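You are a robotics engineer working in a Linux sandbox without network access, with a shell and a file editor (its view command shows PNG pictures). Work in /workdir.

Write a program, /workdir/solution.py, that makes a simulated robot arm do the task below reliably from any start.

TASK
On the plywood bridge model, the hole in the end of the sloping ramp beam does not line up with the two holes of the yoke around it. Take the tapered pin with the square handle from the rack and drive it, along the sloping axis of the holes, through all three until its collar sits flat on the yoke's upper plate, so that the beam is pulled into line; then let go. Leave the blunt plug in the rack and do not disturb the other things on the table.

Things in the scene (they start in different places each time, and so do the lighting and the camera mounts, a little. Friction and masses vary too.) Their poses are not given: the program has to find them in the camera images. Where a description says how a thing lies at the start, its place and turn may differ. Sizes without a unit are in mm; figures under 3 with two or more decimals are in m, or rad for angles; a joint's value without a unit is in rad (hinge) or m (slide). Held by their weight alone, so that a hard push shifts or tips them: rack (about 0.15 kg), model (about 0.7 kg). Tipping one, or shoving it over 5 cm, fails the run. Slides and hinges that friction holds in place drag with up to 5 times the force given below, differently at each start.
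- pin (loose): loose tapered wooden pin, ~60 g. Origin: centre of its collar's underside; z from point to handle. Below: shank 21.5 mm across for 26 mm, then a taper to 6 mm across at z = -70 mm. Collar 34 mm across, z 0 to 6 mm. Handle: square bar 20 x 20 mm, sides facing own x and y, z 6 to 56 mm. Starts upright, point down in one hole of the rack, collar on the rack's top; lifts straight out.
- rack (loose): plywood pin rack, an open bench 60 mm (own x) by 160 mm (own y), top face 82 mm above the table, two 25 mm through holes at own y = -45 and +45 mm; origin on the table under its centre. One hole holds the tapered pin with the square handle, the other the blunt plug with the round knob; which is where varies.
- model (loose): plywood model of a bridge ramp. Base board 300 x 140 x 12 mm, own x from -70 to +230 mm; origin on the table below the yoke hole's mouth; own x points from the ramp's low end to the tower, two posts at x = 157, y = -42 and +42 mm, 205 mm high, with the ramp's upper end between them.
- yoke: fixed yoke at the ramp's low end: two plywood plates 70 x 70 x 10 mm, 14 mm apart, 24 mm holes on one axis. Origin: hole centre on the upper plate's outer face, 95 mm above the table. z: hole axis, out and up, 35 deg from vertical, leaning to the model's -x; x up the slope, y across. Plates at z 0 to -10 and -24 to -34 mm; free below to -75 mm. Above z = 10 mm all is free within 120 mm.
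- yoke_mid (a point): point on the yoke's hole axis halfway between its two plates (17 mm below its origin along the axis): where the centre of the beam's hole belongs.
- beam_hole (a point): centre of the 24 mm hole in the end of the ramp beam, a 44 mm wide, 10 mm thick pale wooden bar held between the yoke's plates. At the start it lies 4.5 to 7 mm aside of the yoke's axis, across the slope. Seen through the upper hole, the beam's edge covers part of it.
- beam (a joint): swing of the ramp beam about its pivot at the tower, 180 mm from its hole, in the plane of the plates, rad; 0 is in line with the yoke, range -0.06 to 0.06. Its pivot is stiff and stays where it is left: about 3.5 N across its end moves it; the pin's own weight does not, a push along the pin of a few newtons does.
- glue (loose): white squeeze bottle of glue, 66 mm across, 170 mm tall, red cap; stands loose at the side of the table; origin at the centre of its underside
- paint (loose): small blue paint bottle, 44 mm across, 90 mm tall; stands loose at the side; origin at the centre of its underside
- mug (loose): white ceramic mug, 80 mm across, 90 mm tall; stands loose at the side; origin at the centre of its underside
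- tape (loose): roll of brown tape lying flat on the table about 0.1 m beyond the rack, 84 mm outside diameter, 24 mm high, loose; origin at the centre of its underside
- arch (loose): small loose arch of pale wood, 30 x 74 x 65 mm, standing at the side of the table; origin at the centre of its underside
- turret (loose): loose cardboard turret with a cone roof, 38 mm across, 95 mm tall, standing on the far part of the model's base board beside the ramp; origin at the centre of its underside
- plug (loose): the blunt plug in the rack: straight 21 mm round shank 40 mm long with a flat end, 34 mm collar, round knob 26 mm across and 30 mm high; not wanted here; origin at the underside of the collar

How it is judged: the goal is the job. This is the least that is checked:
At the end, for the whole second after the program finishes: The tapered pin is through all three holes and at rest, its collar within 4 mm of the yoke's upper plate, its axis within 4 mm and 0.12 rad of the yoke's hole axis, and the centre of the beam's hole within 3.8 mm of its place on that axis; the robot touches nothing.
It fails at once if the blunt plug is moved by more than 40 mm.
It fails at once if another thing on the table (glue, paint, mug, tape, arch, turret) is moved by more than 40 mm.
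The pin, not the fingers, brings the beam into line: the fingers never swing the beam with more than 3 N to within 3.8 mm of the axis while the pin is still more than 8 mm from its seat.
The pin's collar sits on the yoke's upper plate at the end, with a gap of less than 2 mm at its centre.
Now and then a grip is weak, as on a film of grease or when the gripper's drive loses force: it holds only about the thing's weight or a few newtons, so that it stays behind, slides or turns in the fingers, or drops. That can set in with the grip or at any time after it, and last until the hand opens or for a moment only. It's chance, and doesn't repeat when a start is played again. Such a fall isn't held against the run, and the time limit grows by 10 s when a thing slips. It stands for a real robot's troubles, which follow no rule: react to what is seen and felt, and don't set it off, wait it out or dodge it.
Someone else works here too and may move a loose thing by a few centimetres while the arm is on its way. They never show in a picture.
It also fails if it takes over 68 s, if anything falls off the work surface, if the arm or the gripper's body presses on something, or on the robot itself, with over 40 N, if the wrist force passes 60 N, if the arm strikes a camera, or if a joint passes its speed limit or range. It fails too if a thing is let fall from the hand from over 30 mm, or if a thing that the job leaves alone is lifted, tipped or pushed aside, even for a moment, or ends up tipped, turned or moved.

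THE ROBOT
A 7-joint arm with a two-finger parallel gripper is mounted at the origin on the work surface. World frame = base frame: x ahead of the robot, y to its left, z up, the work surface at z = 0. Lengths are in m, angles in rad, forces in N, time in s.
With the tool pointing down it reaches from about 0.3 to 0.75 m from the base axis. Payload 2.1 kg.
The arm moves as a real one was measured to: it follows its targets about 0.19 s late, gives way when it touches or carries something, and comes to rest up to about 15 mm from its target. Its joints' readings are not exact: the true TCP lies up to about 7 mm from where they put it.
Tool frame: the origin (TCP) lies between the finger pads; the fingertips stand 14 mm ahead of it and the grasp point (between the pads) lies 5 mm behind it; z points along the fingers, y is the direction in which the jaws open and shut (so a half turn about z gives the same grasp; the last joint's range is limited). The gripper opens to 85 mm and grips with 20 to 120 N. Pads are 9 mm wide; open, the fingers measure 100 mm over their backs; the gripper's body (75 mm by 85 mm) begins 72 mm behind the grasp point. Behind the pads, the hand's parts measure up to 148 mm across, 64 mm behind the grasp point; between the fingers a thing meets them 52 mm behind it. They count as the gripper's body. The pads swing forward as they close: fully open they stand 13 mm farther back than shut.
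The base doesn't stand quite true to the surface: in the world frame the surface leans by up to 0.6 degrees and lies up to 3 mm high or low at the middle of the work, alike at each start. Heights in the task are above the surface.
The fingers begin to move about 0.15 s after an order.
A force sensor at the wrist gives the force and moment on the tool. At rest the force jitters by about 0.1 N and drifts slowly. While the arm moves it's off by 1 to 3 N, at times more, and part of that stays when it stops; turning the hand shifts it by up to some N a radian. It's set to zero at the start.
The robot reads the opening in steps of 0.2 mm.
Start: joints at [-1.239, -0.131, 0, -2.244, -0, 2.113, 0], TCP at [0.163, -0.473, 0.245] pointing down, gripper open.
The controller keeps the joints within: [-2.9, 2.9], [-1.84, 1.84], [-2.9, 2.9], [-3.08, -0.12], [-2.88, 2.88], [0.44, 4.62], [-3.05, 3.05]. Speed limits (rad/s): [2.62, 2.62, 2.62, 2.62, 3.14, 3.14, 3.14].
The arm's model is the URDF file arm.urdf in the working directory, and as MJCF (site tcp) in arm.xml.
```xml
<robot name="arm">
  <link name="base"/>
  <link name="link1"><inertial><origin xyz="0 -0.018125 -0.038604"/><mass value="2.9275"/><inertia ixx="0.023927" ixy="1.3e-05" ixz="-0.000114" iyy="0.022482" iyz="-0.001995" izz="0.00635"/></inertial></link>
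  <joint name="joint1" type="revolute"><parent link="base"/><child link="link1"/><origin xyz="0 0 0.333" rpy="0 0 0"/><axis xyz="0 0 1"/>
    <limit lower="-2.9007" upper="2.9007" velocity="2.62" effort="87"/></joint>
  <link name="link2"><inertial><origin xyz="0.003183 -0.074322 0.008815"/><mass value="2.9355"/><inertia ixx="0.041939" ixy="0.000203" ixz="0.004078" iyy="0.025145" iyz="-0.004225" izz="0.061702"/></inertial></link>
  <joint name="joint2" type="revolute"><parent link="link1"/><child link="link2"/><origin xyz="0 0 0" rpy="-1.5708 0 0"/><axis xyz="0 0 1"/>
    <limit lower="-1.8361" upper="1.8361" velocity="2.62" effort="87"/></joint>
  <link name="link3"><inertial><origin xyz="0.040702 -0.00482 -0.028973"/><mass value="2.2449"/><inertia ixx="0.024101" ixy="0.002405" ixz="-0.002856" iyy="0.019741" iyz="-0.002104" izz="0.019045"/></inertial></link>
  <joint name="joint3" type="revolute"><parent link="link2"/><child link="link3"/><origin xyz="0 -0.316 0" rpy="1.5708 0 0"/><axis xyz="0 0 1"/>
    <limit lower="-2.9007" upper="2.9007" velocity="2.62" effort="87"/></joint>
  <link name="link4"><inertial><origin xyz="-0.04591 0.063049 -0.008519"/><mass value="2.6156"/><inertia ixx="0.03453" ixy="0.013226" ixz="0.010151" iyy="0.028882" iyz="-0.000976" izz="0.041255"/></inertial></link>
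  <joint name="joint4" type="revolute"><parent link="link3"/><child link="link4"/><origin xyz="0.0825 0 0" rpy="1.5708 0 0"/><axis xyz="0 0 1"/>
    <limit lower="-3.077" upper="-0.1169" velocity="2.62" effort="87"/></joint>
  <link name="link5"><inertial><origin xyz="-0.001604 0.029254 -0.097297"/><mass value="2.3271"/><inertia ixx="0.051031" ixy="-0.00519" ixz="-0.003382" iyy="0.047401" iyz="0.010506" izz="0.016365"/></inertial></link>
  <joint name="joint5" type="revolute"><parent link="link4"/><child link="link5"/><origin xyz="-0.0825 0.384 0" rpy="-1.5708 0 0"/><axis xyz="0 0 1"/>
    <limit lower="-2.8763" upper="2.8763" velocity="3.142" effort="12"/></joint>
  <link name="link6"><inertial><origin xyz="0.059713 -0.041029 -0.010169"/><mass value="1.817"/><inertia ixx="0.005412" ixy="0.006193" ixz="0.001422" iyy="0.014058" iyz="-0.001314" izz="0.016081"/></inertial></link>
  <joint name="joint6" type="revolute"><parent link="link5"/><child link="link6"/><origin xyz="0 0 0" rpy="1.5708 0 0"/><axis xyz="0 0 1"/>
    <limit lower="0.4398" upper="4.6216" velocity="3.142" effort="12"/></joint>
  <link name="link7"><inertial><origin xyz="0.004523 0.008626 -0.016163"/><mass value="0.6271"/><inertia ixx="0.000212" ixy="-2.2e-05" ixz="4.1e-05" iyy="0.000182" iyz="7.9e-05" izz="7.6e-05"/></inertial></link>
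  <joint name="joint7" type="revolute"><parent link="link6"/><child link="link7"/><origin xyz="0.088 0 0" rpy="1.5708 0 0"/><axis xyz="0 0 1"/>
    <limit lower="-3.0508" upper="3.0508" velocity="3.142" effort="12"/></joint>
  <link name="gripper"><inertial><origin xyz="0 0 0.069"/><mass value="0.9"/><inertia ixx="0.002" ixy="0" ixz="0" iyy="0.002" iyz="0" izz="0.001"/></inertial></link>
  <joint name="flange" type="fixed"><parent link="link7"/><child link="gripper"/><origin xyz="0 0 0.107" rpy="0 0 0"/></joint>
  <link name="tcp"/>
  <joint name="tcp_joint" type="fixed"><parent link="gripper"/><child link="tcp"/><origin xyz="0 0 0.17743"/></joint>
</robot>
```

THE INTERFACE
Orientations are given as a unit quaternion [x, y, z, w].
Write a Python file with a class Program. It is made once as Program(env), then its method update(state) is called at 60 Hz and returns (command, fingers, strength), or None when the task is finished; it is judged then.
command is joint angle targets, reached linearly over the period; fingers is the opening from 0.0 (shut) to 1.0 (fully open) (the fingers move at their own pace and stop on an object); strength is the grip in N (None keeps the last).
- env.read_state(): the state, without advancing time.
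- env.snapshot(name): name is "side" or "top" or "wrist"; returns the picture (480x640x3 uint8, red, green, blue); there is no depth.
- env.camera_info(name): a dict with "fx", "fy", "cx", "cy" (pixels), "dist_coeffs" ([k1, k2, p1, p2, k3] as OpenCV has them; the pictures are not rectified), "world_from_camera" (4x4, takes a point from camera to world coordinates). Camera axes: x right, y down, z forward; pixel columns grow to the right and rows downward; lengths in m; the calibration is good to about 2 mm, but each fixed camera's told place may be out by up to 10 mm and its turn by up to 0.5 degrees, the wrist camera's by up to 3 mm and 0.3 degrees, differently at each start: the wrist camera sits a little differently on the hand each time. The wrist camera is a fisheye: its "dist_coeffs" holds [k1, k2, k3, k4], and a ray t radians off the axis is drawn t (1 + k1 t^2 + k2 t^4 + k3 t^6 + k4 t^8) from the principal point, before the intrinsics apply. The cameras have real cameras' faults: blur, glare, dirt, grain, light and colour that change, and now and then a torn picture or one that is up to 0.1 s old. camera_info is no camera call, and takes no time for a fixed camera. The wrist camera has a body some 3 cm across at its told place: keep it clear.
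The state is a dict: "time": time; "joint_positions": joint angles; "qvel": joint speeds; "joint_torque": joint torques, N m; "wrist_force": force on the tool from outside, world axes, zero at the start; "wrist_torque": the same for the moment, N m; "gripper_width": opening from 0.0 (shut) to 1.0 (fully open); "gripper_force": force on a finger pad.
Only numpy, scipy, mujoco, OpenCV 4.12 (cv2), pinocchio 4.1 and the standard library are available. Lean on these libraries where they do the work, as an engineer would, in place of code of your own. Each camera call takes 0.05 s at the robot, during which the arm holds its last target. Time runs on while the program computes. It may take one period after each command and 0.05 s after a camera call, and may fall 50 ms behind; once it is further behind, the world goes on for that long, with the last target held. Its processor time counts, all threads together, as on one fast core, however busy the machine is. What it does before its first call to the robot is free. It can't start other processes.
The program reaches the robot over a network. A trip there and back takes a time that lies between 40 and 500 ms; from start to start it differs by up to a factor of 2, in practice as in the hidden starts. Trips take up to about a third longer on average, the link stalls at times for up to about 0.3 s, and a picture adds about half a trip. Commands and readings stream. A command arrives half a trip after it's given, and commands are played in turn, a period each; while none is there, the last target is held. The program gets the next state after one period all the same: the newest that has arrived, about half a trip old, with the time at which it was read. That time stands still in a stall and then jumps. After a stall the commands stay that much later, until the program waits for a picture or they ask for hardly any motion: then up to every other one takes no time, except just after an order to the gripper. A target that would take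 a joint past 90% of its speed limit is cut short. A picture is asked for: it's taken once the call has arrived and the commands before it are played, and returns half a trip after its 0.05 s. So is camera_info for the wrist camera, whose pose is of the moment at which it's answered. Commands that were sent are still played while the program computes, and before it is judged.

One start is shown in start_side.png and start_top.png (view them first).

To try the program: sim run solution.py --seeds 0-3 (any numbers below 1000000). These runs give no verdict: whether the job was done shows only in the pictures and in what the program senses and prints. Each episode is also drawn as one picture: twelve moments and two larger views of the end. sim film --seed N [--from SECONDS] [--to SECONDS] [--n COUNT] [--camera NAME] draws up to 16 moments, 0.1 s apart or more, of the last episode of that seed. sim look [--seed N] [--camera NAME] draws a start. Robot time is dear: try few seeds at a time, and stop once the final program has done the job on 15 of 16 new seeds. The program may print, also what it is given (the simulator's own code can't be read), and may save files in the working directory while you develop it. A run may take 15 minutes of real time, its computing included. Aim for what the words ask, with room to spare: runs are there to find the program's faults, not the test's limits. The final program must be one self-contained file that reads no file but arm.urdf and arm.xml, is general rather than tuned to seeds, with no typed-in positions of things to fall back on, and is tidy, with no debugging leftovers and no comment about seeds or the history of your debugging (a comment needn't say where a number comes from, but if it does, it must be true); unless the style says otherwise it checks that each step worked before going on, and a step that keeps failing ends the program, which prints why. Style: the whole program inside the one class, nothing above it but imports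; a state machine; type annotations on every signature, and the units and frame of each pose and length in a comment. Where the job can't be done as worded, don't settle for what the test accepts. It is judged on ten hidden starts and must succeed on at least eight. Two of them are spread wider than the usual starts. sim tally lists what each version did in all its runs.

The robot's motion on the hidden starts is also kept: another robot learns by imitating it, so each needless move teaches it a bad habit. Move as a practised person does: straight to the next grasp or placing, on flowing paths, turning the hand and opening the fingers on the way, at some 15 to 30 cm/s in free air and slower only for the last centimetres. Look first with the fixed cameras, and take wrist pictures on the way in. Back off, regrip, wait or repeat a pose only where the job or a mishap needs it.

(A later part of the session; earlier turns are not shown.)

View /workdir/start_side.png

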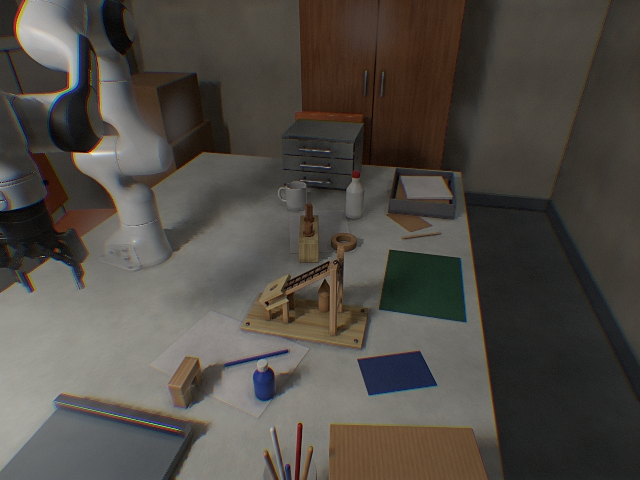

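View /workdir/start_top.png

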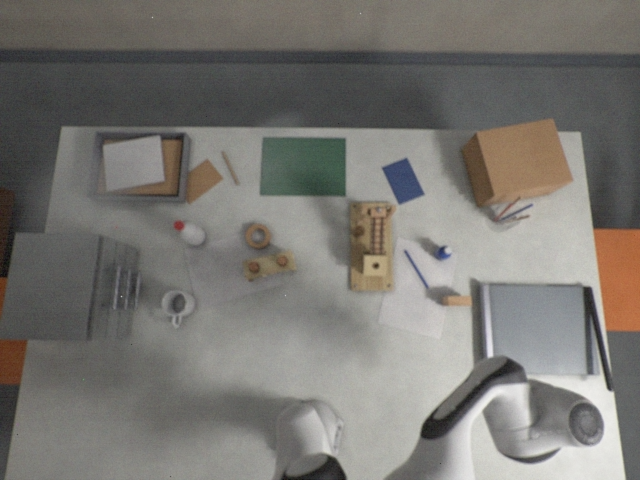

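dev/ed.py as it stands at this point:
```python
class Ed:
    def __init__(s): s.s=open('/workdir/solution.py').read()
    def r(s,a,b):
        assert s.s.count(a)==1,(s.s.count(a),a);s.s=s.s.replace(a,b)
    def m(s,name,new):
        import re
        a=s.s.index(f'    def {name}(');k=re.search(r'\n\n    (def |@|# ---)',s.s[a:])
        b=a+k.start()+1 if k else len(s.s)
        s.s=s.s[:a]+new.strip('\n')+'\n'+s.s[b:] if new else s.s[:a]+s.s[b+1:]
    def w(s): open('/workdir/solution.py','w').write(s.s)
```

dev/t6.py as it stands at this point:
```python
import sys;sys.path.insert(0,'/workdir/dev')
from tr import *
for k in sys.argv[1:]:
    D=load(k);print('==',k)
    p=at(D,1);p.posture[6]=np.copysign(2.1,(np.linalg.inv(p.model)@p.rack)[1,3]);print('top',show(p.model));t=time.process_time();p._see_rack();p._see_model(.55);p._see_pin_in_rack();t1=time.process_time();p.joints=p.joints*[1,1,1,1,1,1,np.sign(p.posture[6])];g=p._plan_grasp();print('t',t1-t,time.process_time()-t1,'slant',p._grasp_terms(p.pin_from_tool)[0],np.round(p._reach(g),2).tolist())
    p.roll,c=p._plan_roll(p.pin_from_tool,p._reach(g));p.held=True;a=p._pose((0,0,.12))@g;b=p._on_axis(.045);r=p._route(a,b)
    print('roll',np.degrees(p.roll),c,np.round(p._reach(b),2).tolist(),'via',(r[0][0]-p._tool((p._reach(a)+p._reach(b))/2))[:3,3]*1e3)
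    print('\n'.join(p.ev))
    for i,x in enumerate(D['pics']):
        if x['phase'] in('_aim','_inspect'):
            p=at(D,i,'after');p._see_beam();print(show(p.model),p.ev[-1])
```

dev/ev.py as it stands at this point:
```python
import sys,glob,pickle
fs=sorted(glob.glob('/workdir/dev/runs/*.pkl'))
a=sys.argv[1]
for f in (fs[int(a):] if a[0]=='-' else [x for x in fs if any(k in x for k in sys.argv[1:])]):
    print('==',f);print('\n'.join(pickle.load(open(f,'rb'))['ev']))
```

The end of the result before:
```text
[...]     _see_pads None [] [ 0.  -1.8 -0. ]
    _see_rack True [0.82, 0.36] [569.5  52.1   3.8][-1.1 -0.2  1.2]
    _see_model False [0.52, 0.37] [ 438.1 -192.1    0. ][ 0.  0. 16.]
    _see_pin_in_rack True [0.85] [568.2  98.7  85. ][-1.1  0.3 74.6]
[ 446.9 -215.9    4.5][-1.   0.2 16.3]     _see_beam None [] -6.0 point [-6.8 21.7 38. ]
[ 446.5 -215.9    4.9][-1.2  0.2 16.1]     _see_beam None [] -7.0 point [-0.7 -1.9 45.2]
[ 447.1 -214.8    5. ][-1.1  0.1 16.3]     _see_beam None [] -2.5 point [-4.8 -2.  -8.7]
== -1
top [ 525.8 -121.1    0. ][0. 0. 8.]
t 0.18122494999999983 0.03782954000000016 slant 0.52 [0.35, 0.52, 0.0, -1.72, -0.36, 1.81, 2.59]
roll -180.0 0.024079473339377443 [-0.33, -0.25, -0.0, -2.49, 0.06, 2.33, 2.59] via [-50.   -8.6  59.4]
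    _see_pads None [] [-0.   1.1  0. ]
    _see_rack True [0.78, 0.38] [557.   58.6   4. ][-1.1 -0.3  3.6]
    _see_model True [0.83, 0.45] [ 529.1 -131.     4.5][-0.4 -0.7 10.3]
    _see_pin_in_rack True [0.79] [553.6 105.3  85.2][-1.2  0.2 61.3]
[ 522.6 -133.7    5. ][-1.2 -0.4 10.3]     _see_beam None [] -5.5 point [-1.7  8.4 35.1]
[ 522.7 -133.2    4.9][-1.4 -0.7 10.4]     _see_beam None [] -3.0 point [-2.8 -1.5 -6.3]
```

```bash
cd /workdir; python - <<'E'
import sys;sys.path.insert(0,'dev')
from ed import Ed
e=Ed()
e.m('_clearance','''
    def _clearance(self, frame: np.ndarray, spheres: np.ndarray, doubt: float = 0.0) -> float:
        """Least distance (m) from spheres, given in frame, to the table, the rack, the plug and
        the model, which may be doubt (m) nearer than it is thought to be."""
        centres = self._apply(frame, spheres[:, :3])
        distance = centres[:, 2]
        for shape, pose, margin in ((self.model_shape + self.ramp_shape, self.model, doubt),
                                    (self.rack_shape, self.rack, 0.0), (self.plug_shape, self.plug, 0.0)):
            local = self._apply(self._inverse(pose), centres)
            for solid in shape:
                distance = np.minimum(distance, (local @ solid.planes[:, :3].T + solid.planes[:, 3]).max(1) - margin)
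        return float((distance - spheres[:, 3]).min())
''')
e.r("room = min(0.035, self._clearance(start, spheres), self._clearance(goal, spheres)) - 0.008","room = min(0.018, *(self._clearance(end, spheres, self.DOUBT) for end in (start, goal))) - 0.006")
e.r("self._clearance(self._tool(joints), spheres) for","self._clearance(self._tool(joints), spheres, self.DOUBT) for")
e.r("    BARRED =","    DOUBT = 0.015  # m, extra berth given to the model in passing\n    BARRED =")
e.r("(0.232 if","(0.242 if")
e.w()
E
OMP_NUM_THREADS=1 python dev/t6.py -5 -4 -3 -2 -1 | grep via; sim run dev/logged.py --seeds 4-8 | grep -v drawn; python dev/ev.py -5 | grep -v -E "^[0-9]|pads"
```

```text
roll -180.0 0.049277137934169525 [-0.46, -0.48, 0.0, -2.68, 0.06, 2.29, 2.59] via [-0.3  0.2 40. ]
roll 165.0 0.12660492721237215 [0.33, -0.41, 0.0, -2.68, 0.05, 2.43, -2.4] via [-0.4  0.6 40. ]
roll 165.0 0.03764552093432695 [0.52, -0.43, 0.0, -2.69, 0.02, 2.42, -2.13] via [-57.7  16.5  20. ]
roll -180.0 0.04647628581631435 [-0.57, -0.38, 0.0, -2.61, 0.09, 2.29, 2.23] via [-48.1 -13.8  60. ]
roll -180.0 0.024079473339377443 [-0.33, -0.25, -0.0, -2.49, 0.06, 2.33, 2.59] via [-0.5  0.2 40. ]
seed 4: ran (15.83 s, 1.04 s of it while the program computed)
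  peaks (forces smoothed over 0.04 s; joint_speed as a share of its limit): {'wrist_N': 10.89, 'joint_speed': 0.4}
  printed:
    The pin is seated.
    log 020627.35 delay 0.21
seed 5: ran (32.11 s, 1.45 s of it while the program computed)
  peaks (forces smoothed over 0.04 s; joint_speed as a share of its limit): {'wrist_N': 16.52, 'joint_speed': 0.51}
  printed:
    15.5 s: the pin's point did not go in
    18.7 s: the pin's point did not go in
    21.8 s: the pin's point did not go in
    24.8 s: the pin's point did not go in
    27.7 s: the pin's point did not go in
    30.6 s: the pin's point did not go in
    Giving up: step 'aim' keeps failing: the pin's point did not go in
    log 020631.23 delay 0.25
seed 6: ran (15.82 s, 0.95 s of it while the program computed)
  peaks (forces smoothed over 0.04 s; joint_speed as a share of its limit): {'wrist_N': 17.05, 'joint_speed': 0.51}
  printed:
    The pin is seated.
    log 020627.20 delay 0.26
seed 7: ran (17.11 s, 1.01 s of it while the program computed)
  peaks (forces smoothed over 0.04 s; joint_speed as a share of its limit): {'wrist_N': 25.42, 'joint_speed': 0.41}
  printed:
    The pin is seated.
    log 020627.82 delay 0.25
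seed 8: ran (17.01 s, 0.9 s of it while the program computed)
  peaks (forces smoothed over 0.04 s; joint_speed as a share of its limit): {'wrist_N': 21.57, 'joint_speed': 0.43}
  printed:
    The pin is seated.
    log 020650.00 delay 0.32
5 run
== /workdir/dev/runs/020627.20.pkl
    -> ('find_in_rack', '') err [0. 0. 0.] w 85.1
    _see_rack True [0.72, 0.73] [ 471.7 -120.7    5.6][-0.7 -0.4 -7.4]
    _see_model True [0.78, 0.5] [495.2  76.2  -0.4][-1.  -0.6 -3.8]
    _see_pin_in_rack True [0.7] [476.6 -75.6  86.9][-0.9 -0.2 47.6]
    -> ('line_up', '') err [0.4 0.3 0.1] w 50.1
    _see_rack True [0.78, 0.78] [ 471.9 -118.5    7. ][-1.2 -0.7 -7.2]
    _see_pin_in_rack True [0.81] [476.3 -72.3  87.8][-1.5 -0.2 47.8]
    -> ('grasp', '') err [ 2.3 -0.5 -0.9] w 50.1
    -> ('carry', '') err [ 1.1 -0.5  1.3] w 17.9
    -> ('aim', '') err [ 4.6 -3.4  0.2] w 17.9
    _see_pin_in_hand True [0.69, 0.47, 0.47, 0.57] 20.0 [-0.1 -0.  31. ]
    _see_model True [0.8, 0.3] [496.7  85.4   4.6][-0.5 -0.5 -3.3]
    _see_beam None [] -6.5 point [-3.8 -7.1 40.7]
    -> ('drive', '') err [ 1.3  0.9 -0.5] w 17.9
    -> ('release', '') err [-4.6 -0.7  3.7] w 17.9
    -> ('inspect', '') err [ 19.2  -1.6 -20.9] w 50.1
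    _see_model True [0.78, 0.78] [496.2  85.8   4. ][-0.4 -1.  -3.3]
    _see_pin_in_yoke True [0.75] [ 0.  -0.5  0. ][ -0.5  -0.3 176.3]
    -> ('done', '') err [ 1.9 -0.3 -0.7] w 50.1
== /workdir/dev/runs/020627.35.pkl
    -> ('find_in_rack', '') err [0. 0. 0.] w 85.1
    _see_rack True [0.82, 0.2] [ 614.7 -113.7    1.8][ -0.4  -0.4 -12.9]
    _see_model True [0.75, 0.29] [540.2 186.6  -7.4][ -0.6  -0.9 -13.9]
    _see_pin_in_rack True [0.78] [624.3 -69.4  83.3][-0.6 -0.1 73.2]
    -> ('line_up', '') err [-0.1  0.2  0.3] w 50.1
    _see_rack True [0.81, 0.81] [ 614.  -113.3    1.4][ -1.1  -0.7 -12.8]
    _see_pin_in_rack True [0.9] [623.2 -67.9  82.3][-1.3  0.  72.5]
    -> ('grasp', '') err [ 3.1 -0.5 -2.1] w 50.1
    -> ('carry', '') err [ 0.9 -1.   1. ] w 17.6
    -> ('aim', '') err [ 4.  -2.6  0.3] w 17.6
    _see_pin_in_hand True [0.65, 0.86, 0.88, 0.57] 31.2 [-6.6 -0.  37.1]
    _see_model True [0.75, 0.36] [544.6 193.3   1. ][ -0.6  -0.9 -13.3]
    _see_beam None [] -7.0 point [-9.7 -4.4 32.1]
    -> ('drive', '') err [ 1.6  1.5 -0.9] w 17.6
    -> ('release', '') err [-7.6  0.6  0.2] w 17.6
    -> ('inspect', '') err [ 6.1  0.1 -5.3] w 50.1
    _see_model True [0.75, 0.75] [544.1 192.7   0.8][ -0.6  -1.  -13.4]
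    _see_pin_in_yoke True [0.76, 0.71, 0.79, 0.68] [-0.4 -0.8  0.5][ -0.6  -0.2 164.2]
    -> ('done', '') err [ 1.6  0.3 -0.6] w 50.1
== /workdir/dev/runs/020627.82.pkl
    -> ('find_in_rack', '') err [0. 0. 0.] w 85.1
    _see_rack True [0.8, 0.61] [529.  126.8   3.5][-1.  -0.2 36.1]
    _see_model True [0.85, 0.35] [ 453.5 -139.7    4.6][-0.2 -0.8 -8.7]
    _see_pin_in_rack True [0.89] [554.9  92.   86.2][ -0.9   0.1 105.6]
    -> ('line_up', '') err [-0.5  0.4 -0.2] w 50.1
    _see_rack True [0.84, 0.84] [526.5 127.    3.1][-1.4  0.1 36.4]
    _see_pin_in_rack True [0.81] [552.6  92.7  86. ][ -1.3   0.8 105.7]
    -> ('grasp', '') err [ 2.4 -0.7 -2.3] w 50.1
    -> ('carry', '') err [ 0.7 -0.1  0.8] w 18.1
    -> ('aim', '') err [6.5 0.8 1. ] w 18.1
    _see_pin_in_hand True [0.61, 0.5, 0.44, 0.41] 19.9 [ 0.6  0.  31.1]
    _see_model True [0.79, 0.79] [ 444.3 -140.6    5.2][-1.4 -0.5 -8.6]
    _see_beam None [] -7.0 point [ 6.3 -1.3 37.9]
    -> ('drive', '') err [ 0.4 -2.  -1.1] w 18.1
    -> ('release', '') err [-4.5  2.   3.1] w 18.1
    -> ('inspect', '') err [ 26.6  -5.6 -33.4] w 50.1
    _see_model True [0.84, 0.84] [ 445.  -138.8    4.5][-1.4 -0.6 -8.6]
    _see_pin_in_yoke True [0.68, 0.61, 0.68, 0.66] [-0.1 -0.8  0.4][ -0.2  -0.8 179.5]
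    -> ('done', '') err [ 1.6 -1.  -0.7] w 50.1
== /workdir/dev/runs/020631.23.pkl
    -> ('find_in_rack', '') err [0. 0. 0.] w 85.1
    _see_rack True [0.87, 0.43] [411.3 245.9  -0.8][ -0.6  -0.8 -29.7]
    _see_model True [0.86, 0.85] [442.9 -85.9   1. ][ 0.  -0.4 -7.2]
    _see_pin_in_rack True [0.92] [388.  208.1  81.3][ -0.5  -0.8 -30.1]
    -> ('line_up', '') err [-0.6  0.4 -0.2] w 50.1
    _see_rack True [0.77, 0.77] [410.7 245.7  -1.4][ -0.1  -0.8 -29.7]
    _see_pin_in_rack True [0.88] [387.3 207.   80.4][-0.8 -0.7 58.4]
    -> ('grasp', '') err [-0.4 -0.9  0.9] w 50.1
    -> ('carry', '') err [1.  0.5 0.6] w 17.6
    -> ('aim', '') err [2.2 1.3 0. ] w 17.6
    _see_pin_in_hand True [0.9] 29.4 [-1.1 -0.  30.7]
    _see_model True [0.86, 0.42] [430.5 -97.5   0.1][-1.1 -0.2 -6.9]
    _see_beam None [] -6.5 point [ 8.5  8.6 38.5]
    -> ('drive', '') err [ 0.3 -1.8 -1. ] w 17.6
    -> ('aim', "the pin's point did not go in") err [ 6.5 -2.  -2.6] w 17.6
    _see_pin_in_hand True [0.82] 29.3 [-1.3 -0.  30.7]
    _see_model True [0.89, 0.32] [461.2 -98.8  -0.6][-1.2 -0.3 -6.7]
    _see_beam None [] -6.5 point [-25.6  -5.3  62.7]
    -> ('drive', '') err [-0.3 -0.4 -0.9] w 17.6
    -> ('aim', "the pin's point did not go in") err [ 6.5 -2.  -2.7] w 17.6
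    _see_pin_in_hand True [0.81] 29.3 [-1.4 -0.  30.8]
    _see_model True [0.9, 0.29] [ 496.9 -101.6   -0.2][-1.3 -0.2 -6.2]
    _see_beam None [] -6.5 point [-28.9  -5.1  64.5]
    -> ('drive', '') err [ 1.1 -1.2 -0.1] w 17.6
    -> ('aim', "the pin's point did not go in") err [ 7.  -2.1 -3.5] w 17.6
    _see_pin_in_hand True [0.9] 29.2 [-1.5  0.  30.9]
    _see_model True [0.88, 0.32] [ 529.5 -103.5   -0.2][-1.3 -0.3 -5.7]
    _see_beam None [] -6.0 point [-25.7  -4.9  62.6]
    -> ('drive', '') err [ 1.3 -1.1 -0.3] w 17.6
    -> ('aim', "the pin's point did not go in") err [ 6.8 -2.1 -3.7] w 17.6
    _see_pin_in_hand True [0.93] 29.2 [-1.5 -0.  31.1]
    _see_model True [0.87, 0.3] [ 558.7 -104.8   -0.1][-1.3 -0.3 -5.3]
    _see_beam None [] -6.5 point [-23.2  -5.   60.4]
    -> ('drive', '') err [ 1.4 -1.1 -0.4] w 17.6
    -> ('aim', "the pin's point did not go in") err [ 6.6 -2.  -3.8] w 17.6
    _see_pin_in_hand True [0.93] 29.1 [-1.5 -0.  31.2]
    _see_model True [0.87, 0.32] [ 587.8 -106.1    0.1][-1.3 -0.3 -4.8]
    _see_beam None [] -6.5 point [-23.   -4.9  60.4]
    -> ('drive', '') err [ 1.4 -1.  -0.4] w 17.6
    -> ('aim', "the pin's point did not go in") err [ 6.5 -2.  -4. ] w 17.6
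== /workdir/dev/runs/020650.00.pkl
    -> ('find_in_rack', '') err [0. 0. 0.] w 85.1
    _see_rack True [0.83, 0.83] [ 526.  -196.6    3.1][-0.7 -0.1  3.8]
    _see_model True [0.91, 0.9] [427.9 177.3  -9.4][-0.7 -0.2 10.7]
    _see_pin_in_rack True [0.81] [ 528.8 -240.1   85.7][-0.6  0.5 79.2]
    -> ('line_up', '') err [0.3 0.6 0.1] w 50.1
    _see_rack True [0.76, 0.77] [ 525.5 -196.4    3.1][-1.2 -0.8  3.4]
    _see_pin_in_rack True [0.75] [ 527.2 -239.7   86.1][-1.2  0.3 77.3]
    -> ('grasp', '') err [ 0.8 -1.   0.4] w 50.1
    -> ('carry', '') err [ 1. -1.  1.] w 17.6
    -> ('aim', '') err [13.9 -7.2  2.4] w 17.6
    _see_pin_in_hand True [0.55, 0.85, 0.78, 0.75] 26.8 [-2.9 -0.  31.4]
    _see_model True [0.8, 0.8] [433.4 180.3   0.7][-0.8  0.1 10.5]
    _see_beam None [] -6.0 point [-18.5  -1.8  38.7]
    -> ('drive', '') err [ 0.6  1.1 -1.2] w 17.6
    -> ('release', '') err [-5.8 -1.5  3.7] w 17.6
    -> ('inspect', '') err [ 28.8   4.4 -38. ] w 50.1
    _see_model True [0.83, 0.9] [434.5 181.2   0.5][-1.1 -0.2 10.4]
    _see_pin_in_yoke True [0.76, 0.65, 0.67, 0.69] [-0.7 -1.8 -2.4][-21.9   1.3 177. ]
    -> ('done', '') err [ 1.8 -0.1 -0.5] w 50.1
```

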